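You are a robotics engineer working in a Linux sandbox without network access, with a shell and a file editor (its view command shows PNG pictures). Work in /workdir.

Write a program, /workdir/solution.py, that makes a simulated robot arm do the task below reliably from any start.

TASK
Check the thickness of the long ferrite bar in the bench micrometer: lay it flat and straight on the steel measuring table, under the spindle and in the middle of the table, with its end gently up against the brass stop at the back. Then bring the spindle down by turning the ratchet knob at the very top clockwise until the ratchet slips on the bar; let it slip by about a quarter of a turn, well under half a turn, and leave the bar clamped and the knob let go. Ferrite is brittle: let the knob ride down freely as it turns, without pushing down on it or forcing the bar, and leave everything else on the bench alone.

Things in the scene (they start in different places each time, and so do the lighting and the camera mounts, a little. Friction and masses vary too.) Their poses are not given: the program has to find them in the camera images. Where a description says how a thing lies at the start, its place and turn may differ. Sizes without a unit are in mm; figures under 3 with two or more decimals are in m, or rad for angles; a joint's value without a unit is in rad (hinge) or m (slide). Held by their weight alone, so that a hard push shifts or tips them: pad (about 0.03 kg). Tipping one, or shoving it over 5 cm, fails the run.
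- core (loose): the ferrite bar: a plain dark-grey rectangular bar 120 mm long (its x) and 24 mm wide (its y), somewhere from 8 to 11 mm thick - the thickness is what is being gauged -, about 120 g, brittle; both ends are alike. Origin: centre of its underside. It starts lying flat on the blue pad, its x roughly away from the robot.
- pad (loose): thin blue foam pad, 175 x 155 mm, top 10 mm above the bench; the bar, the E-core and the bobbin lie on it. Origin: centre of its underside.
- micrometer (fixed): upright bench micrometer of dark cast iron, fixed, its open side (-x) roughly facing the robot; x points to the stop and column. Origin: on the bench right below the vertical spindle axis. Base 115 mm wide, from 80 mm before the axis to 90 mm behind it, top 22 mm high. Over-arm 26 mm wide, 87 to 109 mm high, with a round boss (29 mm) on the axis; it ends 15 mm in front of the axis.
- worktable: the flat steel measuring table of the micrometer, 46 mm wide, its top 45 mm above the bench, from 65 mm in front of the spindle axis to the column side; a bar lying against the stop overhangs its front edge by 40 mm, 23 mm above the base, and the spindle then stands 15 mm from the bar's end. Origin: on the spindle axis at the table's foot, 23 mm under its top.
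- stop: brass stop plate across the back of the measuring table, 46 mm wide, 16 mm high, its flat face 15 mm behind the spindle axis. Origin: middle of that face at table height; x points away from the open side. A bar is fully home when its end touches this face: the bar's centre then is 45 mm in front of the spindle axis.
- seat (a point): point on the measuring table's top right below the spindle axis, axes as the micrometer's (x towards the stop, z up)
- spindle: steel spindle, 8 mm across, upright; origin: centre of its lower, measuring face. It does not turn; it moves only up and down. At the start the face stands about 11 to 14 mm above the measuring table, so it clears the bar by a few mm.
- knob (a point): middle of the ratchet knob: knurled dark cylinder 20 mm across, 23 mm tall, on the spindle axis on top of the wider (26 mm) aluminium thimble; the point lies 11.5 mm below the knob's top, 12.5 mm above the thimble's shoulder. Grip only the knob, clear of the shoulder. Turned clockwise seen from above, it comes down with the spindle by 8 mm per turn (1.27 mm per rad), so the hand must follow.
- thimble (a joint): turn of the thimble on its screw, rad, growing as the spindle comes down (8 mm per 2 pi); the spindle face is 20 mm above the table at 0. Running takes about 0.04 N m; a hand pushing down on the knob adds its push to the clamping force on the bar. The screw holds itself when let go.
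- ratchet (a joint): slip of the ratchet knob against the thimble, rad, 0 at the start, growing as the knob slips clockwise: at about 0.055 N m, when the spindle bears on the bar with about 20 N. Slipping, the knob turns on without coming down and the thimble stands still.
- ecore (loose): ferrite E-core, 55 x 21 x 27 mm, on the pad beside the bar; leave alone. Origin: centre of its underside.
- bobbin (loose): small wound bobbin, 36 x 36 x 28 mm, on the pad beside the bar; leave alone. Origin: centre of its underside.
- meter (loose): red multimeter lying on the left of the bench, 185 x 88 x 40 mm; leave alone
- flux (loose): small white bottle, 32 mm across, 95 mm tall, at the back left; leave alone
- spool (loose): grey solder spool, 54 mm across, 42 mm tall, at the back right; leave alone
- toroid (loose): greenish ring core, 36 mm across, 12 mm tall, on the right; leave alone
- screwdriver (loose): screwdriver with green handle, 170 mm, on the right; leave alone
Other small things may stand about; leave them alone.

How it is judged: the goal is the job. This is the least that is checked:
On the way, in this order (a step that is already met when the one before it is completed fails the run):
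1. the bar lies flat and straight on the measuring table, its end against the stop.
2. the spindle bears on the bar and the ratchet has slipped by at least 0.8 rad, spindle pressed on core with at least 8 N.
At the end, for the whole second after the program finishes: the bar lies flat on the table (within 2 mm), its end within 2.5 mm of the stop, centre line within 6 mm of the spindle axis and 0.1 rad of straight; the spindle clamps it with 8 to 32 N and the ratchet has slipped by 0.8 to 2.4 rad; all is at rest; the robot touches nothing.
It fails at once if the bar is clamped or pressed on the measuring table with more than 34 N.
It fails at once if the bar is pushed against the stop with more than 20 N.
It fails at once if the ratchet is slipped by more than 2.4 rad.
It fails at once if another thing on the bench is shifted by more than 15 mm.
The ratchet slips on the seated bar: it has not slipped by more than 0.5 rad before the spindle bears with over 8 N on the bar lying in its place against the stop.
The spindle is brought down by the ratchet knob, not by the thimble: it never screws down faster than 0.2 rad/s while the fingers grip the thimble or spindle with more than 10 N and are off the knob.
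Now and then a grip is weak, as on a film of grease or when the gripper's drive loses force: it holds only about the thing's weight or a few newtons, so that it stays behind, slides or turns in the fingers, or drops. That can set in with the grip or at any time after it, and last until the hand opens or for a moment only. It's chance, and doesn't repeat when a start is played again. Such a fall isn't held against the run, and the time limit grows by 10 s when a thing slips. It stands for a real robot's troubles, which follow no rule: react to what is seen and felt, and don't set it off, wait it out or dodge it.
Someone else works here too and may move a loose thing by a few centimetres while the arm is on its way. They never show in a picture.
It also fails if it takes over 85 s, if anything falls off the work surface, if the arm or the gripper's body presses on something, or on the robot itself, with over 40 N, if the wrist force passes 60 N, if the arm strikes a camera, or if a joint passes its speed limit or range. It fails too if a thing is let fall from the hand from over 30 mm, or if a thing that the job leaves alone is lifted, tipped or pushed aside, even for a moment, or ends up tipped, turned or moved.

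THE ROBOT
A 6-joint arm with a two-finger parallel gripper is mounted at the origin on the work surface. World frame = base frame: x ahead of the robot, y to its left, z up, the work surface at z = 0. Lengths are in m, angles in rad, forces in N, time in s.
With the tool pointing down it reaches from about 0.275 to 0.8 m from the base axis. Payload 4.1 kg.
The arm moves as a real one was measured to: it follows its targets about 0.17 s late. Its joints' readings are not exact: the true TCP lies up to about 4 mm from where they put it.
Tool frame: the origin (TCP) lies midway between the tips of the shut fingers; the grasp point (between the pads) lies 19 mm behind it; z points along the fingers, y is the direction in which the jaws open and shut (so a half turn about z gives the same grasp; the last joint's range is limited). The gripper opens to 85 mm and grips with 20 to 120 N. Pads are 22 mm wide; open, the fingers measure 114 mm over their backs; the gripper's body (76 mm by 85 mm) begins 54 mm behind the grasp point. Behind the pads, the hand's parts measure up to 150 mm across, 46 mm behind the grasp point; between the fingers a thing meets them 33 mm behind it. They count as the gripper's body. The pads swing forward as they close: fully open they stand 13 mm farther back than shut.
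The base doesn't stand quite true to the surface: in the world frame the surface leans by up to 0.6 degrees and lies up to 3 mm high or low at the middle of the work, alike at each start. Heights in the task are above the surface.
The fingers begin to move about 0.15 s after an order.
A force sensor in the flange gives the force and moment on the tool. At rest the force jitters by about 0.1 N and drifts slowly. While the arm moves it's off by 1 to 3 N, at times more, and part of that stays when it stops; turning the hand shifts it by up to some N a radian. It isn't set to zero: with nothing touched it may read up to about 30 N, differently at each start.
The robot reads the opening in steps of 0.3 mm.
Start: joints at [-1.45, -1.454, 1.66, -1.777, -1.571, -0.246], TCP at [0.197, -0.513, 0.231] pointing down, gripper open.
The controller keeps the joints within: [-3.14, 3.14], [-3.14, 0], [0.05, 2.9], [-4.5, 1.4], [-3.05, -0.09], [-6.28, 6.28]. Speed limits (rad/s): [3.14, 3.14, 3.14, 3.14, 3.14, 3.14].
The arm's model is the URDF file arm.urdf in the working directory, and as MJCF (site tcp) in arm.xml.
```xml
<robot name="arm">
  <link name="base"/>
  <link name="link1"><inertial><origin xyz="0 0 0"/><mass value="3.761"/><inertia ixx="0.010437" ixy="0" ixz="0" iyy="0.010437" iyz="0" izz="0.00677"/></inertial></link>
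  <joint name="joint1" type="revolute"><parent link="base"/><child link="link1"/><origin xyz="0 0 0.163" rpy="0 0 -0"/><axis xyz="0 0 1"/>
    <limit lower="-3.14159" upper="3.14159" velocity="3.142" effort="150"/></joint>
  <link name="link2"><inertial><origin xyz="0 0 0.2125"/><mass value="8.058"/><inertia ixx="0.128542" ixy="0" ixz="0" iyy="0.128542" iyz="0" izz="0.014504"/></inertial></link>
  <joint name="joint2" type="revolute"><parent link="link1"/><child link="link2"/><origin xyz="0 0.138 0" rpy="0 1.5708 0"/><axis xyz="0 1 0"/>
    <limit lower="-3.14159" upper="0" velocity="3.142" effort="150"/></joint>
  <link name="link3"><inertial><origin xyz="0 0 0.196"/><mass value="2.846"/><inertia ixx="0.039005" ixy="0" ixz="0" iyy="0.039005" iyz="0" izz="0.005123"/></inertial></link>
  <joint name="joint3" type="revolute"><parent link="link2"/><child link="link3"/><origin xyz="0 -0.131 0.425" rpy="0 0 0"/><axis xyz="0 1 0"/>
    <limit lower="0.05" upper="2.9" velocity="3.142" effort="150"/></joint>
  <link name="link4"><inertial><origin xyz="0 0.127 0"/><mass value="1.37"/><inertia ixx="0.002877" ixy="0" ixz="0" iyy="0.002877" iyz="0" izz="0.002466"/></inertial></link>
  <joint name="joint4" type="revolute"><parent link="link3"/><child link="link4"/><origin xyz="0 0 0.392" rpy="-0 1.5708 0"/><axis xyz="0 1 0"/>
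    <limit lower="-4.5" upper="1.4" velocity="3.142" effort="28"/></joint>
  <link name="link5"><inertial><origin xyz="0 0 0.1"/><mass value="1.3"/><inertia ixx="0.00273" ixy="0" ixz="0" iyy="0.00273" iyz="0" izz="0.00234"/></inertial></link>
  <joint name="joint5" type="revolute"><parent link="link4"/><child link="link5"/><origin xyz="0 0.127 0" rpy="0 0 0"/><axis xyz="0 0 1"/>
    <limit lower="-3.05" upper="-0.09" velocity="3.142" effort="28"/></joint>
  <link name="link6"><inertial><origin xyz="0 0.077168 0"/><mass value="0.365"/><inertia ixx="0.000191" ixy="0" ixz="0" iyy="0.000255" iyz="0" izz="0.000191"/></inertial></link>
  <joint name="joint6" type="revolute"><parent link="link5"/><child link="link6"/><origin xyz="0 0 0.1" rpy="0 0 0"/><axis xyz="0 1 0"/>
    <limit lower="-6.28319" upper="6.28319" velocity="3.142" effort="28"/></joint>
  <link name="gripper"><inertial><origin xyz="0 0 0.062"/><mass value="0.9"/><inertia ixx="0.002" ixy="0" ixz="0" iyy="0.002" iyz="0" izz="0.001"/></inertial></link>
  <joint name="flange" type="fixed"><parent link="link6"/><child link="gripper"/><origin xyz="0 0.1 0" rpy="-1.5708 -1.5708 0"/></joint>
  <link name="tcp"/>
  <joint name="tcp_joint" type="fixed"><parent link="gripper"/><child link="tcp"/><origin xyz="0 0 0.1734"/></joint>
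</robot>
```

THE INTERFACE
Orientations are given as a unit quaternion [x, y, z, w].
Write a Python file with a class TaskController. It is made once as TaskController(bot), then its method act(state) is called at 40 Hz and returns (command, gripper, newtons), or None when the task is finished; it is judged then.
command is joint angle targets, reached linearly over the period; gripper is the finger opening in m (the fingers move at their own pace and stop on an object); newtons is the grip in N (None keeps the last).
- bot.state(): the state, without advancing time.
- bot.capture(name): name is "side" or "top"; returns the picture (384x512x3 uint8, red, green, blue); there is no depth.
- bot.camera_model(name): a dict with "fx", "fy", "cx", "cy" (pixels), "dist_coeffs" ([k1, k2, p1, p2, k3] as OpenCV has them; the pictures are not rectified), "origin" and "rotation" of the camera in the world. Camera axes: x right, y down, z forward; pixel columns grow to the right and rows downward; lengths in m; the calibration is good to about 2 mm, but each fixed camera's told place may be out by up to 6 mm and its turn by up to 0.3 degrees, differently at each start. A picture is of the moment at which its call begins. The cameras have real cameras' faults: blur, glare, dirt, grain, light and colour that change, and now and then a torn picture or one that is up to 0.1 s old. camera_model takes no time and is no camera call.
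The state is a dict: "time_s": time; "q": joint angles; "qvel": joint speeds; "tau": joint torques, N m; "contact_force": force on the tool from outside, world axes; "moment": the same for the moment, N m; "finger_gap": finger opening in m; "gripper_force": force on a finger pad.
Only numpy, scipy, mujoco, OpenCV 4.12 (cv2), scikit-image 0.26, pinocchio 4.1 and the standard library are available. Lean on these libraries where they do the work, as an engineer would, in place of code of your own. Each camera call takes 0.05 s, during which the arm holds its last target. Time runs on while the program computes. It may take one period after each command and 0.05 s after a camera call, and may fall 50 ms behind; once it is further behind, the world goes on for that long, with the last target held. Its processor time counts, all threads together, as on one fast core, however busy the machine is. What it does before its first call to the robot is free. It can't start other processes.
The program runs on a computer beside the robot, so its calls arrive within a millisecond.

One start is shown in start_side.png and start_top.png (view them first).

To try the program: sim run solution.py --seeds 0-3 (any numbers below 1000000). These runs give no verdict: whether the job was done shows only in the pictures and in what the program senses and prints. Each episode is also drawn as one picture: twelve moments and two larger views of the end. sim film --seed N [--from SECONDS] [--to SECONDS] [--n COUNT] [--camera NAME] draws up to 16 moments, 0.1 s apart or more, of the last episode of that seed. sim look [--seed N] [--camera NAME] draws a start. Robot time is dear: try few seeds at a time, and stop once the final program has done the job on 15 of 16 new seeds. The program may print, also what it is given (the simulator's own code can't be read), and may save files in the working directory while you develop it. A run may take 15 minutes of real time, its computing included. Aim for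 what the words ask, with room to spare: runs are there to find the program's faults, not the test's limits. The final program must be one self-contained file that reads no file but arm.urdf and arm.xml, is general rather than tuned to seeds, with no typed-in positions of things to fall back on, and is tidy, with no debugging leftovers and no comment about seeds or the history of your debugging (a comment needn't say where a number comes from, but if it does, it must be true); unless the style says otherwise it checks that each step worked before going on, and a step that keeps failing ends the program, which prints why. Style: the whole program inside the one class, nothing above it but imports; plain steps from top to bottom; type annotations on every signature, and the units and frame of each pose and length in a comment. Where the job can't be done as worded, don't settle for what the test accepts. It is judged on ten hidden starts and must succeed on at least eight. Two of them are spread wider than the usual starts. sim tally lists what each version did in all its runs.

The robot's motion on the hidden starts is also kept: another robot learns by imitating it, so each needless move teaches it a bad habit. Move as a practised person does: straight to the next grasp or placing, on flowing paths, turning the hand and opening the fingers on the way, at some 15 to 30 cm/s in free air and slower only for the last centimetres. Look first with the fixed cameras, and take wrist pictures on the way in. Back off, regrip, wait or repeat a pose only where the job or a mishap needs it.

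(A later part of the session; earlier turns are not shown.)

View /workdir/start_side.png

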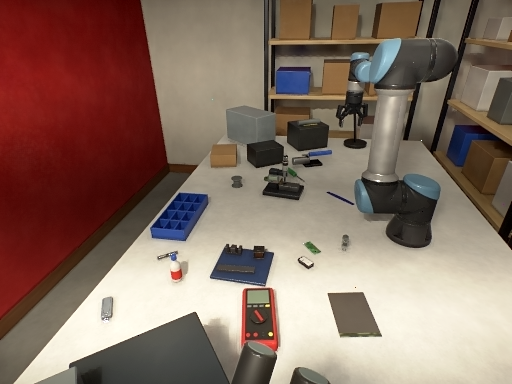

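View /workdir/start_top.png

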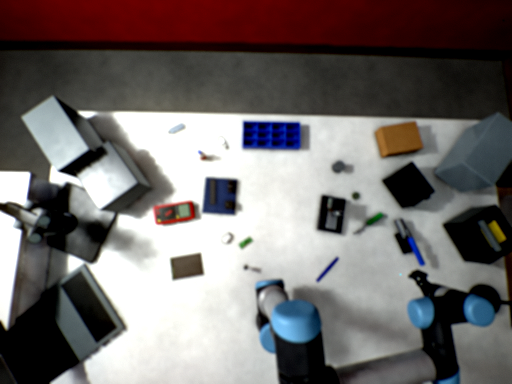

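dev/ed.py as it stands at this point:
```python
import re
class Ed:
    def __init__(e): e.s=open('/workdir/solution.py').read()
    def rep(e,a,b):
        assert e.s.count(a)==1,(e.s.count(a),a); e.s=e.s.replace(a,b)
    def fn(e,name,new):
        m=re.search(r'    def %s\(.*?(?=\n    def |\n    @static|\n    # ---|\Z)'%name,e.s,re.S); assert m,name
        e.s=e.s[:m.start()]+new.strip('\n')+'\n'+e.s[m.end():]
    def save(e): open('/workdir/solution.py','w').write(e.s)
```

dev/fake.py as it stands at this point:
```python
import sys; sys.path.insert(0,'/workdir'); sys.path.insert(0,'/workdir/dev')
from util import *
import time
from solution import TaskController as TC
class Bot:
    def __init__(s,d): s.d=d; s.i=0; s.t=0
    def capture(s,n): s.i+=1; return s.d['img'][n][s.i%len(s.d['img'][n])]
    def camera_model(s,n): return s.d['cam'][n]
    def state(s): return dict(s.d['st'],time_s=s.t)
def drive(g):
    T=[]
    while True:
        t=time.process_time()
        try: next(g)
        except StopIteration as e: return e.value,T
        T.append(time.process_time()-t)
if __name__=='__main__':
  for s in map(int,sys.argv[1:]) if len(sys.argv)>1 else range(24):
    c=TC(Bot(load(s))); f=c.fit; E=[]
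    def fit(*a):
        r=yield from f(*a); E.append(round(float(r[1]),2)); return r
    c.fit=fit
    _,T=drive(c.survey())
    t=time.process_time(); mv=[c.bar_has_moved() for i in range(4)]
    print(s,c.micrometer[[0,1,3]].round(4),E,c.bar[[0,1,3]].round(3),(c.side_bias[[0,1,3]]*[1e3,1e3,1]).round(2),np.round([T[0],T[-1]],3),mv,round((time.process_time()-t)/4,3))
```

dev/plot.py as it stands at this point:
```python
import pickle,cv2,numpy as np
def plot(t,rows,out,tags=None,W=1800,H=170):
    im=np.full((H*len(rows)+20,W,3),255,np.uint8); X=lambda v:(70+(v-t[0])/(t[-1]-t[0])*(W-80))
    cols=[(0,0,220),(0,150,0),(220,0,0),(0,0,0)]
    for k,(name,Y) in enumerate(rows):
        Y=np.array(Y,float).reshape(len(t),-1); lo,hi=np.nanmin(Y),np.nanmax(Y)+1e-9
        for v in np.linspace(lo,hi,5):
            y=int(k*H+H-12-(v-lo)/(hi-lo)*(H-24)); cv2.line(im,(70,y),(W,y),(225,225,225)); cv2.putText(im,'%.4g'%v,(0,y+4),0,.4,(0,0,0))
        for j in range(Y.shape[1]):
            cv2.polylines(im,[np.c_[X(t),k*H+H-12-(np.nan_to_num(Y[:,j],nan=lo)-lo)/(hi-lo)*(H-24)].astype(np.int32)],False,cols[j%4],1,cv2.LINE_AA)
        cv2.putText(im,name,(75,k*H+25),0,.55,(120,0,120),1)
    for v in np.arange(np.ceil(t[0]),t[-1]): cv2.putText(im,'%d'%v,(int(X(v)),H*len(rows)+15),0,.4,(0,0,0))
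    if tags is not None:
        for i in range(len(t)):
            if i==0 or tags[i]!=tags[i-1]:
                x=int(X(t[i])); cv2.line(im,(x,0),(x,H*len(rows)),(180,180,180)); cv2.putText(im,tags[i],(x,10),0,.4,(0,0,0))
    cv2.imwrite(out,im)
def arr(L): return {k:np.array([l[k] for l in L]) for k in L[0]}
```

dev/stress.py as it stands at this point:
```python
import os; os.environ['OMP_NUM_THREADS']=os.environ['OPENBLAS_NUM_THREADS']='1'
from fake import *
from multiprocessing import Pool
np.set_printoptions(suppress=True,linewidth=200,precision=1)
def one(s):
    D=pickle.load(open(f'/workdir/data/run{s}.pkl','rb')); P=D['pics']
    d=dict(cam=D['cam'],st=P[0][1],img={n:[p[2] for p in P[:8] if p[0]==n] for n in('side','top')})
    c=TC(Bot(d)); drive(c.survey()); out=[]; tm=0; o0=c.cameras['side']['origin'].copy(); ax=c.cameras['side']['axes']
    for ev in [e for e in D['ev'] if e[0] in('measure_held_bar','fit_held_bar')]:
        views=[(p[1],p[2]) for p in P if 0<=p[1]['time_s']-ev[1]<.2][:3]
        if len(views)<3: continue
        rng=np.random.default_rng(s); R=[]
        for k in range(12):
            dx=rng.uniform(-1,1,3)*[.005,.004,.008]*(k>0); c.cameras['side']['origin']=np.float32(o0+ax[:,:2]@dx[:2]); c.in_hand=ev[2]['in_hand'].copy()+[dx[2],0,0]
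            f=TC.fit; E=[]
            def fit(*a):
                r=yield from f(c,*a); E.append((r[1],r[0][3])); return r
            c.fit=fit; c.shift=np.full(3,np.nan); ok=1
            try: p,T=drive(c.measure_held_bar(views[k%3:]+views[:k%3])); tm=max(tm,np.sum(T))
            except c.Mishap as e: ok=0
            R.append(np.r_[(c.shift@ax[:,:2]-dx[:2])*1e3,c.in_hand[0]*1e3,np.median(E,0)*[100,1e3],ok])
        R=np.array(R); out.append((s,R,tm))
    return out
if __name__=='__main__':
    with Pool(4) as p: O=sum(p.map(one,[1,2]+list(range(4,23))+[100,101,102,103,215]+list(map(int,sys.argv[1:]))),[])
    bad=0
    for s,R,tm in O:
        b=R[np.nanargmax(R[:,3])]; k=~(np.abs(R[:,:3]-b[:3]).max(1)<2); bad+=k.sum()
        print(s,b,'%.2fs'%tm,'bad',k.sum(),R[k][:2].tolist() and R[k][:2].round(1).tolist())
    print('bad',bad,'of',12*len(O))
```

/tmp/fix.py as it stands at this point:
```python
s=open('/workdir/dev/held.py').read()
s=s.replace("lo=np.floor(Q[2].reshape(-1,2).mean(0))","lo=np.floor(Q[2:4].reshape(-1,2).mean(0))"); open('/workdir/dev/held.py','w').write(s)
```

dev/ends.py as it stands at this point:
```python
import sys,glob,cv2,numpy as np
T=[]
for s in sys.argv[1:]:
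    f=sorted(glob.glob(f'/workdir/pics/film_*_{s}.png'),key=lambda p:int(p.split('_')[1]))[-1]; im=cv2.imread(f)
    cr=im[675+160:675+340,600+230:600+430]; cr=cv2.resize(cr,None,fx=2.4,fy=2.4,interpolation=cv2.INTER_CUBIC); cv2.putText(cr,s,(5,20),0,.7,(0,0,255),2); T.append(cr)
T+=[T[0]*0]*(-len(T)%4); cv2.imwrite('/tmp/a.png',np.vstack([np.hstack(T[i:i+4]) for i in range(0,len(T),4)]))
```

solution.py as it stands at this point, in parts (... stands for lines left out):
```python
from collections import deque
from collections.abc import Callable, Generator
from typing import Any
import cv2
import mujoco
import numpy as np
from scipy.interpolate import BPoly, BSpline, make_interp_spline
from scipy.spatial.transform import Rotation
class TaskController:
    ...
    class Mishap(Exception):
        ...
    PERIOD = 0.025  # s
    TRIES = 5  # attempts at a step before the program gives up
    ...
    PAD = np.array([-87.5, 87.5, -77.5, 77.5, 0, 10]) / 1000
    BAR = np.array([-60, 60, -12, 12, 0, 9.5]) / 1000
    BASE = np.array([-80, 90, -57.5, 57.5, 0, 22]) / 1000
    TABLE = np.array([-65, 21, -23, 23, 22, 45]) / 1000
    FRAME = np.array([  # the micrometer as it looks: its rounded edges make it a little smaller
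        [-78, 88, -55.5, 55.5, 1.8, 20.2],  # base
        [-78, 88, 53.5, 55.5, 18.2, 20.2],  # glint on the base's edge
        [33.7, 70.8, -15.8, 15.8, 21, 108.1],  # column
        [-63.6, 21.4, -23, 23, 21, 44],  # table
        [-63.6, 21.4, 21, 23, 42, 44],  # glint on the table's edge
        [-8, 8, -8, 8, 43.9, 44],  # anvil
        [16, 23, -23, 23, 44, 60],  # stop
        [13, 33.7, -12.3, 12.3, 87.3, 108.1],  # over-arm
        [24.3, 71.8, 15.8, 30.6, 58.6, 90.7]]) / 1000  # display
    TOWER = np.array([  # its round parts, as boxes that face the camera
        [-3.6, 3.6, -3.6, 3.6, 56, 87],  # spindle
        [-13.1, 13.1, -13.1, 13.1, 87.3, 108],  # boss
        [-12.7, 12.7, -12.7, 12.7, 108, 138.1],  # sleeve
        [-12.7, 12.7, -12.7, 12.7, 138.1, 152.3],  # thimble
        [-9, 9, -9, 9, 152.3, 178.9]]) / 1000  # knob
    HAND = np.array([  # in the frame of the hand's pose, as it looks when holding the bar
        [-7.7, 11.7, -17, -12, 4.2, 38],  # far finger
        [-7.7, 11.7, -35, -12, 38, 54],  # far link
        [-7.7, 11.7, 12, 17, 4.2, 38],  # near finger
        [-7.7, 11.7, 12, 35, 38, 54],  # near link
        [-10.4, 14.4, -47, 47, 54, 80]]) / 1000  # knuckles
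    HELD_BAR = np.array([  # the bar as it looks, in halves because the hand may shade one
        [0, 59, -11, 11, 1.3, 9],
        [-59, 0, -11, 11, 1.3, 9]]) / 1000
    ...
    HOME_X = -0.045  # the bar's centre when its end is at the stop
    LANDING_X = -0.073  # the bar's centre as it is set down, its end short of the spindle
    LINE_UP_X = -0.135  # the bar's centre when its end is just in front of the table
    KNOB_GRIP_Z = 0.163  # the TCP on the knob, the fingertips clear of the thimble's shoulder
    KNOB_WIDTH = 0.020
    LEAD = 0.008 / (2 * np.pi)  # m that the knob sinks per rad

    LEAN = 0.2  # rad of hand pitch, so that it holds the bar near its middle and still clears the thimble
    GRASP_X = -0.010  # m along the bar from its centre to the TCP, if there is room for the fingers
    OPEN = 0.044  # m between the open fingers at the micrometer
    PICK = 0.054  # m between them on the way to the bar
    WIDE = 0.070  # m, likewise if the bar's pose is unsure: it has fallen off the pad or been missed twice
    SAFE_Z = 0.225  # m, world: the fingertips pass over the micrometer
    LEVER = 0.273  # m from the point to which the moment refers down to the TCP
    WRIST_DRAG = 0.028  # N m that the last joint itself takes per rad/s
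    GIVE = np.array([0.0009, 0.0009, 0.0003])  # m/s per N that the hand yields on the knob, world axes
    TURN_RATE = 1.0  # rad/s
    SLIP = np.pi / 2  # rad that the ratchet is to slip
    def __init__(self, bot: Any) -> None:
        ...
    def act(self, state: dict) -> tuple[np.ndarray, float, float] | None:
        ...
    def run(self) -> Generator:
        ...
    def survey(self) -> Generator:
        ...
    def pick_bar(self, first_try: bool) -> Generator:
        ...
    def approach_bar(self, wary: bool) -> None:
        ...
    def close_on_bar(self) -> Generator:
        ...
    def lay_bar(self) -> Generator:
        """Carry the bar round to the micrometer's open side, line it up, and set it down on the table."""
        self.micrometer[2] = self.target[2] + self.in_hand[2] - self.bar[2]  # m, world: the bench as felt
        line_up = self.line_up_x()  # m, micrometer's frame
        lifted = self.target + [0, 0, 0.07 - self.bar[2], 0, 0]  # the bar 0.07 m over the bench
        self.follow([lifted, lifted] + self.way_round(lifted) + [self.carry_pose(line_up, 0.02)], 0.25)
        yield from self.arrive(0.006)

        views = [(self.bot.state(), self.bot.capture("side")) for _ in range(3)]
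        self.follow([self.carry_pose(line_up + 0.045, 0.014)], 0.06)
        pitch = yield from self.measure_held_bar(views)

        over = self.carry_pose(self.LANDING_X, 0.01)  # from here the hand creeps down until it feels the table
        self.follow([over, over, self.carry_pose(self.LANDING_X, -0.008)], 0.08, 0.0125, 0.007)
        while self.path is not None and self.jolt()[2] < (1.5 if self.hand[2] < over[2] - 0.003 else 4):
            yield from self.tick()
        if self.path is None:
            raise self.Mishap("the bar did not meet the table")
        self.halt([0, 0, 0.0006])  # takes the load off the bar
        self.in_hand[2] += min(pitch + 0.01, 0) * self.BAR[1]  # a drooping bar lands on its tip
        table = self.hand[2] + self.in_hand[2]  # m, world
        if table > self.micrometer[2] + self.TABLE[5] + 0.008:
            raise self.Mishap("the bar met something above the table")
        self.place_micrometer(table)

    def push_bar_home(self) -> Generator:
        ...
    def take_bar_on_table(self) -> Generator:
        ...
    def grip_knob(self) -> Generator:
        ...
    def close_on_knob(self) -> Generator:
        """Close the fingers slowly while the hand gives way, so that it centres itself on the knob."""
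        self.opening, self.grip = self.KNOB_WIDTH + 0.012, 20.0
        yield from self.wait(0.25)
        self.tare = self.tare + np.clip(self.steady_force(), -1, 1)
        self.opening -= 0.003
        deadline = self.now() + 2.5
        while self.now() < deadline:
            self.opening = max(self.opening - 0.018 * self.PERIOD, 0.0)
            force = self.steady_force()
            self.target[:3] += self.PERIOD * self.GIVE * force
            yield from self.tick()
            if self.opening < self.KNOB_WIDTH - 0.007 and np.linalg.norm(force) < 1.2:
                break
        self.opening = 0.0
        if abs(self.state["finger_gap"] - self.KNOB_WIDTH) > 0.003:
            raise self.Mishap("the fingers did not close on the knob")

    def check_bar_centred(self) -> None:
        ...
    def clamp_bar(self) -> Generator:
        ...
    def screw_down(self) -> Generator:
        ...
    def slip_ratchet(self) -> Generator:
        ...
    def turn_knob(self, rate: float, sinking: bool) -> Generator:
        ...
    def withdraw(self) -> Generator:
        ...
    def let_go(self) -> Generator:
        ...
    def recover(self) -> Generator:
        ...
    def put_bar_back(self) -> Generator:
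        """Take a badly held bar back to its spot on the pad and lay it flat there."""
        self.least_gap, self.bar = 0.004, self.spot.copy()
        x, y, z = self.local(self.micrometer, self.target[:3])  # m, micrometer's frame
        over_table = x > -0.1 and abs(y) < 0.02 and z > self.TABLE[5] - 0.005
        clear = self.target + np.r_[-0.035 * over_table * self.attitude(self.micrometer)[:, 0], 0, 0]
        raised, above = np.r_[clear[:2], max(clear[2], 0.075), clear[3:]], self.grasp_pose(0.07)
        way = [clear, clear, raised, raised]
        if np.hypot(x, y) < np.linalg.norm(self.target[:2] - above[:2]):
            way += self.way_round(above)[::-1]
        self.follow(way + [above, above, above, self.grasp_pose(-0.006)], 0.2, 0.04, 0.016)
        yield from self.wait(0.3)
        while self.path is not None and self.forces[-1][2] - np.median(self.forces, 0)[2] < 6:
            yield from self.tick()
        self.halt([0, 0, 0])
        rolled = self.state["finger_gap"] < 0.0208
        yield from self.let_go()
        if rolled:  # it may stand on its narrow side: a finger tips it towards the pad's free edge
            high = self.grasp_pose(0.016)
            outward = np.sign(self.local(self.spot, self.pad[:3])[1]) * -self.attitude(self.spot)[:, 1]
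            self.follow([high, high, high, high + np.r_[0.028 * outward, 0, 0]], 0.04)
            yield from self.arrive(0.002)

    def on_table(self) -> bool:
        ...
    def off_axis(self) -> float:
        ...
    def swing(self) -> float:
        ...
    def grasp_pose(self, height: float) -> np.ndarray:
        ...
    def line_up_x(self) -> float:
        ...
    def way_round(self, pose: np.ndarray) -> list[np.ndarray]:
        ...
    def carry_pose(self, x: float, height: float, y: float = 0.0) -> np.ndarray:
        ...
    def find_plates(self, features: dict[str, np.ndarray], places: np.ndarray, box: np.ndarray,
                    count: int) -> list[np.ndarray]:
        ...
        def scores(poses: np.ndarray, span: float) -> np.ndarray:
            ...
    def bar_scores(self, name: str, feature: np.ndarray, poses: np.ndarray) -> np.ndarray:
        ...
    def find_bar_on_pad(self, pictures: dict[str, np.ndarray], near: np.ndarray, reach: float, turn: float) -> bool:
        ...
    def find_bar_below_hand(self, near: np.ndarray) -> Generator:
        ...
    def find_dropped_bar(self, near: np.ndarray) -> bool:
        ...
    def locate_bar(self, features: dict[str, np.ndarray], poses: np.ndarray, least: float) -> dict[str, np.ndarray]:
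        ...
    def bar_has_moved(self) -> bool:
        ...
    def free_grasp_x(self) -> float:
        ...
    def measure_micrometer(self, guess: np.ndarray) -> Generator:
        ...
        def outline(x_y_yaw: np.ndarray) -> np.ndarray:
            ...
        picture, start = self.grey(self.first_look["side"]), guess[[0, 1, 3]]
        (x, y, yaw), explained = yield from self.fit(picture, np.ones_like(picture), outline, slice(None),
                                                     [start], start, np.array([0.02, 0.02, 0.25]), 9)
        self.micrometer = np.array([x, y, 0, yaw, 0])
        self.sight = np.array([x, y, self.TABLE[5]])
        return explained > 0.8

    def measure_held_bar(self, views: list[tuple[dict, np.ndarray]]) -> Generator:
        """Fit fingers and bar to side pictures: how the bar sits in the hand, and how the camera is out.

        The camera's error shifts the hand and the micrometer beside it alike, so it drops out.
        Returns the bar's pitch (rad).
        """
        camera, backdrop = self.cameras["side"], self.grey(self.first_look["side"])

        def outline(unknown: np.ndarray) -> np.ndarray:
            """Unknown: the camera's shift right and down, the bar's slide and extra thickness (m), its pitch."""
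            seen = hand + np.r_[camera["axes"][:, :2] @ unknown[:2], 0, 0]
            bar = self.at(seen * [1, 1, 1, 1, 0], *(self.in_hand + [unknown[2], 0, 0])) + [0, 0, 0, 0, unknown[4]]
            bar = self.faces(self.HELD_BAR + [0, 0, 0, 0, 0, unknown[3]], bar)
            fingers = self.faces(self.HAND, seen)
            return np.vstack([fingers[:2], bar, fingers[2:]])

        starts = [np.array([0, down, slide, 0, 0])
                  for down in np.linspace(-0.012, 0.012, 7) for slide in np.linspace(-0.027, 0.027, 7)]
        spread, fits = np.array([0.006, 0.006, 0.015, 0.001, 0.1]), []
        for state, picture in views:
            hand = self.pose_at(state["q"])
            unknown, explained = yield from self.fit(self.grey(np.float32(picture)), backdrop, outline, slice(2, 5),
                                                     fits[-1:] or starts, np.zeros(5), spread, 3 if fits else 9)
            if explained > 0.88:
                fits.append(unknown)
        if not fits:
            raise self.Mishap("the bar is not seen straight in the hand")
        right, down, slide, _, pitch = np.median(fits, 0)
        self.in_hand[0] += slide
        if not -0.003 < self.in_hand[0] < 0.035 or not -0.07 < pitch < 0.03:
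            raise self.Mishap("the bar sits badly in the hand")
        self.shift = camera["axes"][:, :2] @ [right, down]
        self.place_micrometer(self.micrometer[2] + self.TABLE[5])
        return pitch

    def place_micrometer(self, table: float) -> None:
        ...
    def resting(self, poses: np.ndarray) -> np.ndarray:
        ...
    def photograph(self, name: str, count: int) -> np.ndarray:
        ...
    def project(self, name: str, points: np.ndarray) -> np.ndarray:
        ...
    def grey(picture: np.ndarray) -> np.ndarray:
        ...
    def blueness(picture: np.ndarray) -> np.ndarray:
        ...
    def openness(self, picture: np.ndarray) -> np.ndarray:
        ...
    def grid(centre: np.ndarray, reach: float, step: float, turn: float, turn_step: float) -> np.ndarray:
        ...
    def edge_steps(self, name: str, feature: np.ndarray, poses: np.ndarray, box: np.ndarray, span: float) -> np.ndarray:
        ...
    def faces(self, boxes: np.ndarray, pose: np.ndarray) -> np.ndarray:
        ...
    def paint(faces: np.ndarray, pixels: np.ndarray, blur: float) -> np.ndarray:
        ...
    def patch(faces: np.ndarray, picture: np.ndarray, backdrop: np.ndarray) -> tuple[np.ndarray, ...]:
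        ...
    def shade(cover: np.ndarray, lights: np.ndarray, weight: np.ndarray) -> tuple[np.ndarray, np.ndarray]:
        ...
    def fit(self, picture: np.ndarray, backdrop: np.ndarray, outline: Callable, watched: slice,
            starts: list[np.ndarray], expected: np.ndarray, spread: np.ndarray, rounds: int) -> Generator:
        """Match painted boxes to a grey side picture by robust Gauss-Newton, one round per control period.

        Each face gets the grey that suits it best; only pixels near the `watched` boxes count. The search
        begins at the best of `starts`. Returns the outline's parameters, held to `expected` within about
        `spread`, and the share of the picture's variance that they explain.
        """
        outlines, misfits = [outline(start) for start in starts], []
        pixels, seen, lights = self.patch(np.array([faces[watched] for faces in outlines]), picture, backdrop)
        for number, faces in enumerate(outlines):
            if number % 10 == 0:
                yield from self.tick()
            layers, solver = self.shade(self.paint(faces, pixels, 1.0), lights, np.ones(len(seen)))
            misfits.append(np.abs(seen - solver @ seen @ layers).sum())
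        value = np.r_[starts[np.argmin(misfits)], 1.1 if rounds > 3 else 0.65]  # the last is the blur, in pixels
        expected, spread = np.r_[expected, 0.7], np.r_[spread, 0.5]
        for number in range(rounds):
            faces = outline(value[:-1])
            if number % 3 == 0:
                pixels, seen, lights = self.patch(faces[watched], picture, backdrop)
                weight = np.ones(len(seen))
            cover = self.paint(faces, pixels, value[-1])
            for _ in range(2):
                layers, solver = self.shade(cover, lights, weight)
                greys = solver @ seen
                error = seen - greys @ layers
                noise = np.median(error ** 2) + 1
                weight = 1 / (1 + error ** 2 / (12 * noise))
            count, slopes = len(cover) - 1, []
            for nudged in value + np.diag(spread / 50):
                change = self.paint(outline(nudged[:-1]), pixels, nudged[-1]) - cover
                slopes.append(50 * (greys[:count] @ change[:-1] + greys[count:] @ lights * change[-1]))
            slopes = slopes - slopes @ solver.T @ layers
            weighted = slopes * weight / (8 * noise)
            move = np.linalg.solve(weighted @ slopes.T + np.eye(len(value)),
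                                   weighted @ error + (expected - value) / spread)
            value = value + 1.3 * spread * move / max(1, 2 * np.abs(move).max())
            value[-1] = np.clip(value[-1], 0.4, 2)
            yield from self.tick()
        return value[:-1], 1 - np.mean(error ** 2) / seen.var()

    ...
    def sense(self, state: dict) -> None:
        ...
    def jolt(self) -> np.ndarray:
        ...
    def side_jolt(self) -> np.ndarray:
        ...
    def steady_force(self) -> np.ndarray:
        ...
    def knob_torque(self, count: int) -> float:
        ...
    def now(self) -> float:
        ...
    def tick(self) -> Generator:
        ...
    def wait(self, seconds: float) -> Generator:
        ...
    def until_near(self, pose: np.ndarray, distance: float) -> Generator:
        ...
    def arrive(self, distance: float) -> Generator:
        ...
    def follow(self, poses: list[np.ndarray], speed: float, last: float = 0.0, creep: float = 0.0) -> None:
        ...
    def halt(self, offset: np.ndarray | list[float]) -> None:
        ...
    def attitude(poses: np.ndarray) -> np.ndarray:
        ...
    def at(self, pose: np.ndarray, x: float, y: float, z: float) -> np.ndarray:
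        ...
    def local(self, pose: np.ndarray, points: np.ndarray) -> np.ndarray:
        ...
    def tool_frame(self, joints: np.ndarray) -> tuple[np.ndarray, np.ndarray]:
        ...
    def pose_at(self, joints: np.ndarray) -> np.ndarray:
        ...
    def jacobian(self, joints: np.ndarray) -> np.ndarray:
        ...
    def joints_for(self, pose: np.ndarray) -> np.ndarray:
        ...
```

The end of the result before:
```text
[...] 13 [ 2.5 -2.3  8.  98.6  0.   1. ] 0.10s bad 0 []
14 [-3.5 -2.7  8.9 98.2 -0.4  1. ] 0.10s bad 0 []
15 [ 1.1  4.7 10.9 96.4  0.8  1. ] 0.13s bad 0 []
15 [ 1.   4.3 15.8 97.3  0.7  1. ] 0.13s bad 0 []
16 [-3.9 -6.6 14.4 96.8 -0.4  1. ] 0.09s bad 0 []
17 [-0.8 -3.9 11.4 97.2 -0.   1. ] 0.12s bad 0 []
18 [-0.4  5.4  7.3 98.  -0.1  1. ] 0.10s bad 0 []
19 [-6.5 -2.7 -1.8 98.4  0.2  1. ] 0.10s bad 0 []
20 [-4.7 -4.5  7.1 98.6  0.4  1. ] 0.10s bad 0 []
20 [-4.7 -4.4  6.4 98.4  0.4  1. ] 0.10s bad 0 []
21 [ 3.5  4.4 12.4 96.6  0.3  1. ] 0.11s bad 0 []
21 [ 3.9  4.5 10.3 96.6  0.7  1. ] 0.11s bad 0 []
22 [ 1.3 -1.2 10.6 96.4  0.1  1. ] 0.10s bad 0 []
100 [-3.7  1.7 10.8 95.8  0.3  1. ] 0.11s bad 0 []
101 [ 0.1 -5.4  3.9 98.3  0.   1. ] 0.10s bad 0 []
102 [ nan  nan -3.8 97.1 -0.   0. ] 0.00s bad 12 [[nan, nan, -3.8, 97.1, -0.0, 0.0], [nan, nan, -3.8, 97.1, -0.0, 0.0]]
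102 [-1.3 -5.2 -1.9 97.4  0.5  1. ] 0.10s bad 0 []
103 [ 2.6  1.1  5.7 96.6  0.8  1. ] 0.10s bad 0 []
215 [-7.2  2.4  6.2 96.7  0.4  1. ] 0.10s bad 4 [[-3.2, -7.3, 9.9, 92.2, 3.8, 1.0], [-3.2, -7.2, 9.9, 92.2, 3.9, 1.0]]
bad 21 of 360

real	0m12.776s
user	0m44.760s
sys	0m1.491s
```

```bash
cd /workdir && cat > dev/var.py <<'P'
import sys,subprocess,shutil
sys.path.insert(0,'dev')
base=open('dev/v19.py').read()
def variant(sil,rights,blur=1.0):
    s=base
    if sil: s=s.replace('''            layers, solver = self.shade(self.paint(faces, pixels, 1.0), lights, np.ones(len(seen)))
''','''            background = self.paint(faces, pixels, %s)[-1]
            layers, solver = self.shade(np.array([1 - background, background]), lights, np.ones(len(seen)))
'''%blur)
    s=s.replace('''np.array([0, down, slide, 0, 0])
''','''np.array([right, down, slide, 0, 0]) for right in %s
'''%(rights,))
    return s
for name,s in dict(sil=variant(1,(0,)),sil3=variant(1,(-.007,0,.007)),free3=variant(0,(-.007,0,.007))).items():
    open('solution.py','w').write(s); print(name); print(subprocess.run("python dev/stress.py | grep -v -e 'bad 0' -e nan",shell=True,capture_output=True,text=True).stdout)
open('solution.py','w').write(base)
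P
python dev/var.py
```

```text
sil
2 [-9.5  3.8  5.3 96.8  0.7  1. ] 0.14s bad 2 [[-3.2, 5.7, 10.9, 88.7, 0.8, 1.0], [-5.7, 4.9, 8.5, 92.7, 0.7, 1.0]]
11 [-6.3 -3.5  8.8 97.6  0.3  1. ] 0.11s bad 1 [[-3.1, -2.6, 12.6, 95.0, 0.5, 1.0]]
bad 15 of 360

sil3
bad 12 of 360

free3
bad 12 of 360
```

```bash
cd /workdir && sed -i 's/range(12)/range(24)/; s/12\*len(O)/24*len(O)/; s/\[.005,.004,.008\]/[.007,.006,.006]/' dev/stress.py && sed -i 's/sil=variant(1,(0,)),//' dev/var.py && python dev/var.py
```

```text
sil3
bad 24 of 720

free3
215 [-7.4  2.4  5.8 96.7  0.5  1. ] 0.22s bad 2 [[-3.1, -7.1, 9.9, 92.0, 4.6, 1.0], [-3.2, -7.0, 9.9, 92.0, 4.7, 1.0]]
bad 26 of 720
```

```bash
cd /workdir && cmp solution.py dev/v19.py && python - <<'P'
import sys; sys.path.insert(0,'dev')
from ed import Ed
e=Ed()
e.rep('''        outlines, misfits = [outline(start) for start in starts], []
        pixels, seen, lights = self.patch(np.array([faces[watched] for faces in outlines]), picture, backdrop)
        for number, faces in enumerate(outlines):
            if number % 10 == 0:
                yield from self.tick()
            layers, solver = self.shade(self.paint(faces, pixels, 1.0), lights, np.ones(len(seen)))
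''','''        outlines, misfits = [outline(start) for start in starts], []
        pixels, seen, lights = self.patch(np.array([faces[watched] for faces in outlines]), picture, backdrop)
        for number, faces in enumerate(outlines):
            if number % 20 == 0:
                yield from self.tick()
            background = self.paint(faces, pixels, 1.0)[-1]
            layers, solver = self.shade(np.array([1 - background, background]), lights, np.ones(len(seen)))
''')
e.rep('''        begins at the best of `starts`. Returns the outline's parameters, held to `expected` within about
        `spread`, and the share of the picture's variance that they explain.
''','''        begins at the one of `starts` whose silhouette matches best. Returns the outline's parameters, held to
        `expected` within about `spread`, and the share of the picture's variance that they explain.
''')
e.rep('''np.array([0, down, slide, 0, 0])
''','''np.array([right, down, slide, 0, 0]) for right in (-0.007, 0, 0.007)
''')
e.rep("            if explained > 0.88:\n","            if explained > 0.88 and abs(unknown[3]) < 0.0028:\n")
e.rep('''    OPEN = 0.044  # m between the open fingers at the micrometer
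    PICK = 0.054  # m between them on the way to the bar
''','''    OPEN = 0.054  # m between the fingers on the way to the bar or the knob
''')
e.s=e.s.replace('self.PICK','self.OPEN')
e.rep("np.r_[0.028 * outward","np.r_[0.033 * outward")
e.rep("        yield from self.wait(0.25)\n","        yield from self.wait(0.33)\n")
e.save()
P
awk 'length>120' solution.py; python dev/stress.py | grep -v -e 'bad 0' ; OMP_NUM_THREADS=1 OPENBLAS_NUM_THREADS=1 python - <<'P'
import sys; sys.path.insert(0,'/workdir/dev')
from fake import *
np.set_printoptions(suppress=True,linewidth=200,precision=1)
for s in (215,4):
    D=pickle.load(open(f'/workdir/data/run{s}.pkl','rb')); P=D['pics']
    c=TC(Bot(dict(cam=D['cam'],st=P[0][1],img={n:[p[2] for p in P[:8] if p[0]==n] for n in('side','top')}))); drive(c.survey())
    ev=[e for e in D['ev'] if e[0]=='measure_held_bar'][0]; c.in_hand=ev[2]['in_hand'].copy(); c.micrometer[2]=ev[2]['micrometer'][2]
    p,T=drive(c.measure_held_bar([(p[1],p[2]) for p in P if 0<=p[1]['time_s']-ev[1]<.2][:3])); print(np.array(T)*1e3,c.micrometer*1e3)
P
```

```text
102 [ nan  nan -3.8 97.1 -0.   0. ] 0.00s bad 24 [[nan, nan, -3.8, 97.1, -0.0, 0.0], [nan, nan, -3.8, 97.1, -0.0, 0.0]]
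bad 24 of 720
[36.6  7.7  6.8  7.   7.   6.9  7.   7.1  7.4  3.4  3.2  4.3  3.2  3.3  4.6  3.4  3.4  2.2  4.8  3.5  3.4  2.   5.   3.4  3.5] [649.4 243.6  -3.2 217.7   0. ]
[32.3  9.4  8.6  8.8  8.6  8.5  9.4  9.1  8.5  3.3  3.4  4.3  3.2  3.3  4.4  3.2  3.4  2.2  4.8  3.1  3.2  1.9  4.7  3.2  3.3] [ 630.6  241.3   -5.2 -237.7    0. ]
```

```bash
cd /workdir && sim run solution.py --seeds 215 | grep -v drawn; sim run solution.py --seeds 300-302 | grep -v drawn
```

```text
seed 215: ran (27.72 s, 0.17 s of it while the program computed)
  peaks (forces smoothed over 0.04 s; joint_speed as a share of its limit): {'wrist_N': 8.29, 'joint_speed': 0.32}
  printed:
    Trying again: the bar slipped in the fingers.
    The bar is clamped 2.7 mm off the axis; the ratchet slipped 1.59 rad.
1 run
seed 300: ran (24.22 s, 0.23 s of it while the program computed)
  peaks (forces smoothed over 0.04 s; joint_speed as a share of its limit): {'wrist_N': 5.32, 'joint_speed': 0.32}
  printed:
    The bar is clamped 0.4 mm off the axis; the ratchet slipped 1.59 rad.
seed 301: ran (24.51 s, 0.18 s of it while the program computed)
  peaks (forces smoothed over 0.04 s; joint_speed as a share of its limit): {'wrist_N': 4.54, 'joint_speed': 0.32}
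  printed:
    The bar is clamped 0.2 mm off the axis; the ratchet slipped 1.59 rad.
seed 302: ran (22.58 s, 0.21 s of it while the program computed)
  peaks (forces smoothed over 0.04 s; joint_speed as a share of its limit): {'wrist_N': 5.73, 'joint_speed': 0.32}
  printed:
    The bar is clamped 1.7 mm off the axis; the ratchet slipped 1.59 rad.
3 run
```

```bash
cd /workdir && python - <<'P'
import sys; sys.path.insert(0,'/workdir/dev')
from plot import *
np.set_printoptions(suppress=True,linewidth=220,precision=4)
D=pickle.load(open(f'/workdir/data/run215.pkl','rb')); A=arr(D['log'])
i=np.nonzero(A['tag']=='recover')[0][0]
for k in range(i-22,i+8): print(round(A['time_s'][k],2),A['tag'][k],A['p'][k,:3].round(4),round(A['finger_gap'][k],4),round(A['gripper_force'][k],1),A['contact_force'][k].round(1))
P
sim film --seed 215 --from 4.4 --to 7.4 --n 16 --camera side
```

```text
4.52 close_on_bar [ 0.4785 -0.1955  0.0087] 0.0333 0.2 [-4.6 -2.3  0.8]
4.54 close_on_bar [ 0.4785 -0.1955  0.0088] 0.0295 0.2 [-4.3 -2.4  0.9]
4.57 close_on_bar [ 0.4785 -0.1955  0.0089] 0.0257 0.2 [-4.5 -2.6  0.4]
4.59 lay_bar [ 0.4785 -0.1955  0.009 ] 0.0225 42.4 [-5.1 -1.3 10.4]
4.62 lay_bar [ 0.4787 -0.1956  0.0093] 0.0217 58.4 [-3.8 -2.5  1.8]
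4.64 lay_bar [ 0.4787 -0.1956  0.0093] 0.0217 58.4 [-3.9 -2.5  1.8]
4.67 lay_bar [ 0.4786 -0.1955  0.0093] 0.0217 58.5 [-3.9 -2.4  0.2]
4.69 lay_bar [ 0.4785 -0.1954  0.0094] 0.0217 58.5 [-4.3 -2.3 -0.9]
4.72 lay_bar [ 0.4784 -0.1954  0.0097] 0.0217 58.5 [-4.5 -2.4 -1.4]
4.74 lay_bar [ 0.4783 -0.1953  0.0102] 0.0217 58.5 [-4.2 -2.4 -1.3]
4.77 lay_bar [ 0.4783 -0.1953  0.0111] 0.0217 59.1 [-4.  -2.8 -1.8]
4.79 lay_bar [ 0.4782 -0.1952  0.0122] 0.0217 59.0 [-3.8 -2.6 -1.6]
4.82 lay_bar [ 0.4782 -0.1953  0.0137] 0.0217 59.0 [-4.2 -2.  -1.6]
4.84 lay_bar [ 0.4782 -0.1953  0.0156] 0.023 23.4 [-4.  -2.3 -1.4]
4.87 lay_bar [ 0.4782 -0.1952  0.0179] 0.023 24.8 [-4.3 -2.8 -2. ]
4.89 lay_bar [ 0.4781 -0.1952  0.0206] 0.0233 20.3 [-4.1 -2.1 -1.4]
4.92 lay_bar [ 0.4781 -0.1952  0.0236] 0.0233 19.9 [-3.7 -2.4 -1.4]
4.94 lay_bar [ 0.478  -0.195   0.0271] 0.0233 19.1 [-3.6 -3.1 -1.6]
4.97 lay_bar [ 0.4777 -0.1947  0.031 ] 0.0233 17.5 [-4.2 -3.6 -1.8]
4.99 lay_bar [ 0.4774 -0.194   0.0352] 0.0233 14.5 [-4.5 -3.5 -1.1]
5.02 lay_bar [ 0.4768 -0.1928  0.0395] 0.023 8.9 [-4.4 -3.5  0.3]
5.04 lay_bar [ 0.4762 -0.1909  0.0437] 0.0217 0.0 [-4.4 -4.9  1.1]
5.07 recover [ 0.4755 -0.1883  0.0477] 0.0176 0.0 [-3.6 -4.   1.8]
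5.09 recover [ 0.4747 -0.185   0.0512] 0.0136 0.0 [-4.1 -3.4  1.6]
5.12 recover [ 0.474  -0.1811  0.0542] 0.0095 0.0 [-4.  -3.6  2.2]
5.14 recover [ 0.4733 -0.177   0.0568] 0.0054 0.0 [-3.8 -2.4  1.6]
5.17 recover [ 0.4726 -0.1729  0.0588] 0.0016 0.0 [-4.4 -3.   1.4]
5.19 recover [ 0.472  -0.169   0.0605] 0.0003 0.0 [-4.3 -3.   2.1]
5.22 recover [ 0.4715 -0.1653  0.0619] 0.0 0.0 [-4.4 -3.   1.4]
5.24 recover [ 0.471  -0.1619  0.063 ] 0.0 0.0 [-4.1 -2.7  1.6]
picture: /workdir/pics/part_6_215.png
```

View /workdir/pics/part_6_215.png

```bash
cd /workdir && sim run solution.py --seeds 303-308 | grep -v -e drawn -e printed
```

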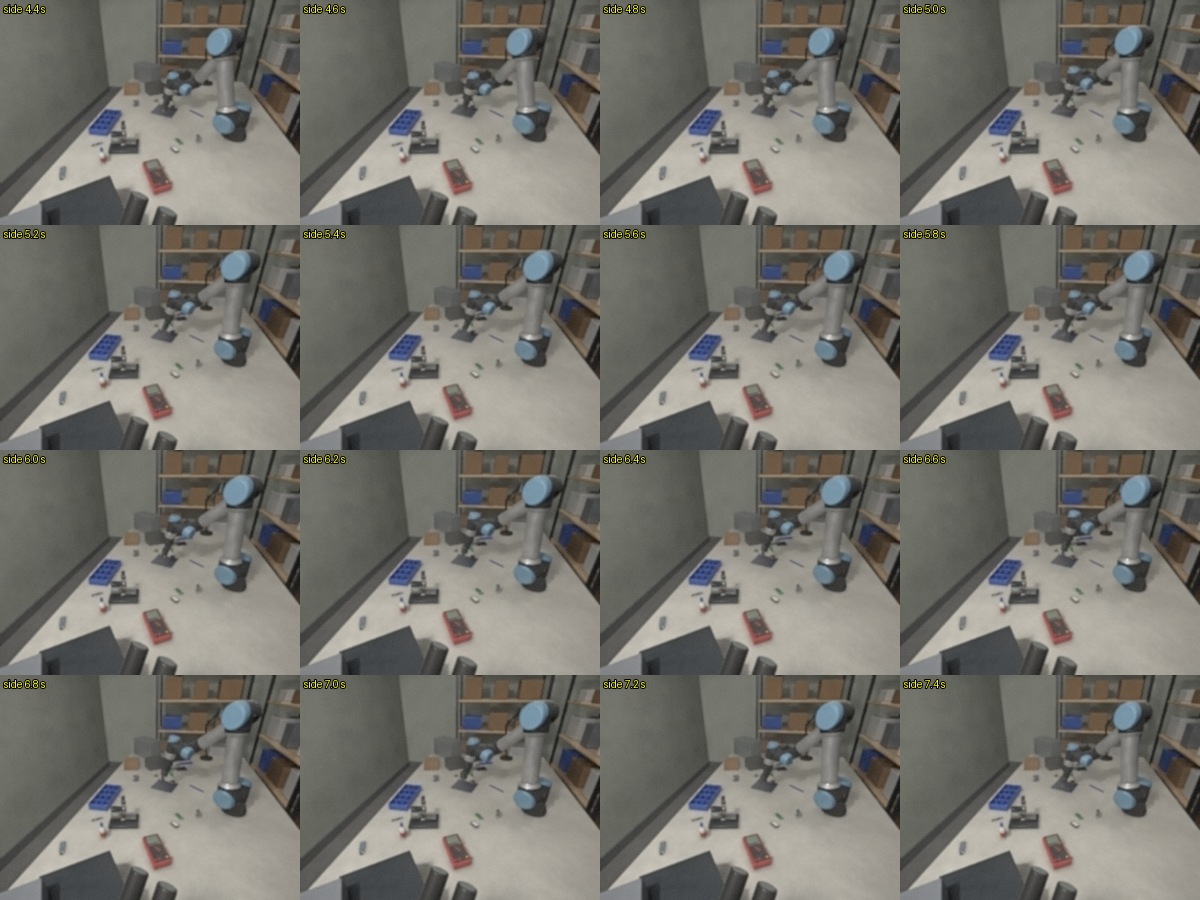

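```text
seed 303: ran (23.91 s, 0.26 s of it while the program computed)
  peaks (forces smoothed over 0.04 s; joint_speed as a share of its limit): {'wrist_N': 7.72, 'joint_speed': 0.32}
    The bar is clamped 1.9 mm off the axis; the ratchet slipped 1.59 rad.
seed 304: ran (22.24 s, 0.22 s of it while the program computed)
  peaks (forces smoothed over 0.04 s; joint_speed as a share of its limit): {'wrist_N': 5.79, 'joint_speed': 0.32}
    The bar is clamped 0.5 mm off the axis; the ratchet slipped 1.59 rad.
seed 305: ran (23.88 s, 0.21 s of it while the program computed)
  peaks (forces smoothed over 0.04 s; joint_speed as a share of its limit): {'wrist_N': 6.43, 'joint_speed': 0.32}
    The bar is clamped 1.3 mm off the axis; the ratchet slipped 1.59 rad.
seed 306: ran (25.3 s, 0.2 s of it while the program computed)
  peaks (forces smoothed over 0.04 s; joint_speed as a share of its limit): {'wrist_N': 5.96, 'joint_speed': 0.32}
    The bar is clamped 0.8 mm off the axis; the ratchet slipped 1.59 rad.
seed 307: ran (21.25 s, 0.17 s of it while the program computed)
  peaks (forces smoothed over 0.04 s; joint_speed as a share of its limit): {'wrist_N': 8.85, 'joint_speed': 0.32}
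    The bar is clamped 2.6 mm off the axis; the ratchet slipped 1.59 rad.
seed 308: ran (25.29 s, 0.17 s of it while the program computed)
  peaks (forces smoothed over 0.04 s; joint_speed as a share of its limit): {'wrist_N': 4.9, 'joint_speed': 0.32}
    The bar is clamped 1.3 mm off the axis; the ratchet slipped 1.59 rad.
6 run
```

```bash
cd /workdir && sim run solution.py --seeds 309-315 | grep -v -e drawn -e printed; sed -i 's/fx=2.4,fy=2.4/fx=2,fy=2/; s/600+230:600+430/600+200:600+430/; s/675+160:675+340/675+160:675+330/' dev/ends.py; python dev/ends.py $(seq 300 315); sim tally | tail -3
```

View /tmp/a.png

```text
seed 309: ran (21.94 s, 0.24 s of it while the program computed)
  peaks (forces smoothed over 0.04 s; joint_speed as a share of its limit): {'wrist_N': 6.09, 'joint_speed': 0.32}
    The bar is clamped 0.3 mm off the axis; the ratchet slipped 1.59 rad.
seed 310: ran (21.55 s, 0.2 s of it while the program computed)
  peaks (forces smoothed over 0.04 s; joint_speed as a share of its limit): {'wrist_N': 7.72, 'joint_speed': 0.32}
    The bar is clamped 2.4 mm off the axis; the ratchet slipped 1.59 rad.
seed 311: ran (21.81 s, 0.18 s of it while the program computed)
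  peaks (forces smoothed over 0.04 s; joint_speed as a share of its limit): {'wrist_N': 4.88, 'joint_speed': 0.32}
    The bar is clamped 0.4 mm off the axis; the ratchet slipped 1.59 rad.
seed 312: ran (21.47 s, 0.22 s of it while the program computed)
  peaks (forces smoothed over 0.04 s; joint_speed as a share of its limit): {'wrist_N': 6.2, 'joint_speed': 0.32}
    The bar is clamped 1.2 mm off the axis; the ratchet slipped 1.59 rad.
seed 313: ran (22.05 s, 0.2 s of it while the program computed)
  peaks (forces smoothed over 0.04 s; joint_speed as a share of its limit): {'wrist_N': 6.87, 'joint_speed': 0.32}
    The bar is clamped 0.7 mm off the axis; the ratchet slipped 1.59 rad.
seed 314: ran (24.22 s, 0.22 s of it while the program computed)
  peaks (forces smoothed over 0.04 s; joint_speed as a share of its limit): {'wrist_N': 5.15, 'joint_speed': 0.32}
    The bar is clamped 0.9 mm off the axis; the ratchet slipped 1.59 rad.
seed 315: ran (21.68 s, 0.18 s of it while the program computed)
  peaks (forces smoothed over 0.04 s; joint_speed as a share of its limit): {'wrist_N': 9.78, 'joint_speed': 0.32}
    The bar is clamped 3.5 mm off the axis; the ratchet slipped 1.59 rad.
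7 run
version 19, solution.py: 16 runs, on seeds 200-215; peak wrist force 17 N, highest fall 5 mm, largest shift of a thing to be left alone 2 mm
version 20, dev/trial.py: 1 runs, on seeds 215; peak wrist force 16 N, highest fall 7 mm, largest shift of a thing to be left alone 1 mm
version 21, solution.py as it stands: 17 runs, on seeds 215,300-315; peak wrist force 10 N, highest fall 11 mm, largest shift of a thing to be left alone 2 mm
```

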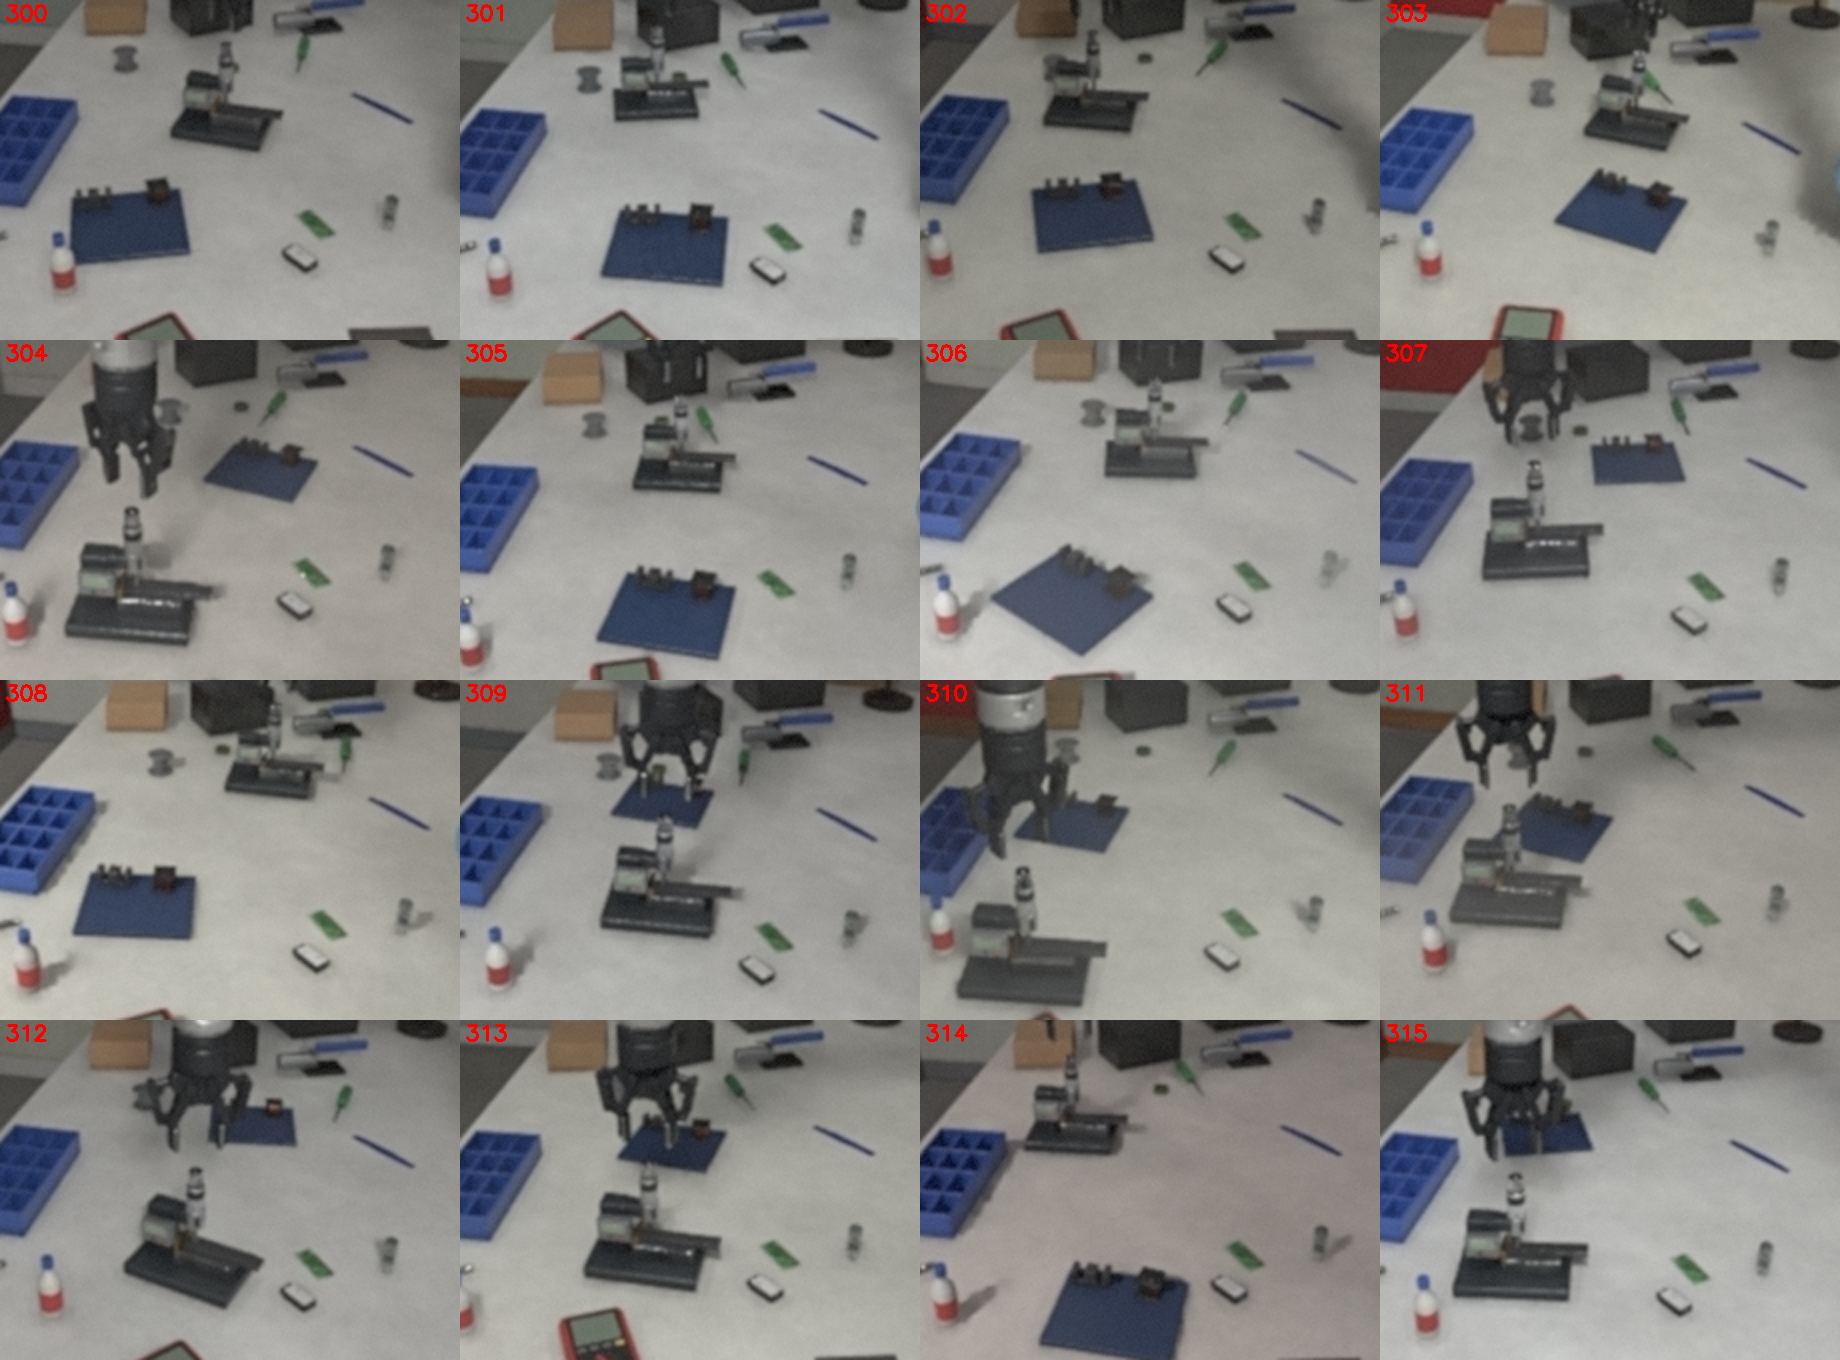

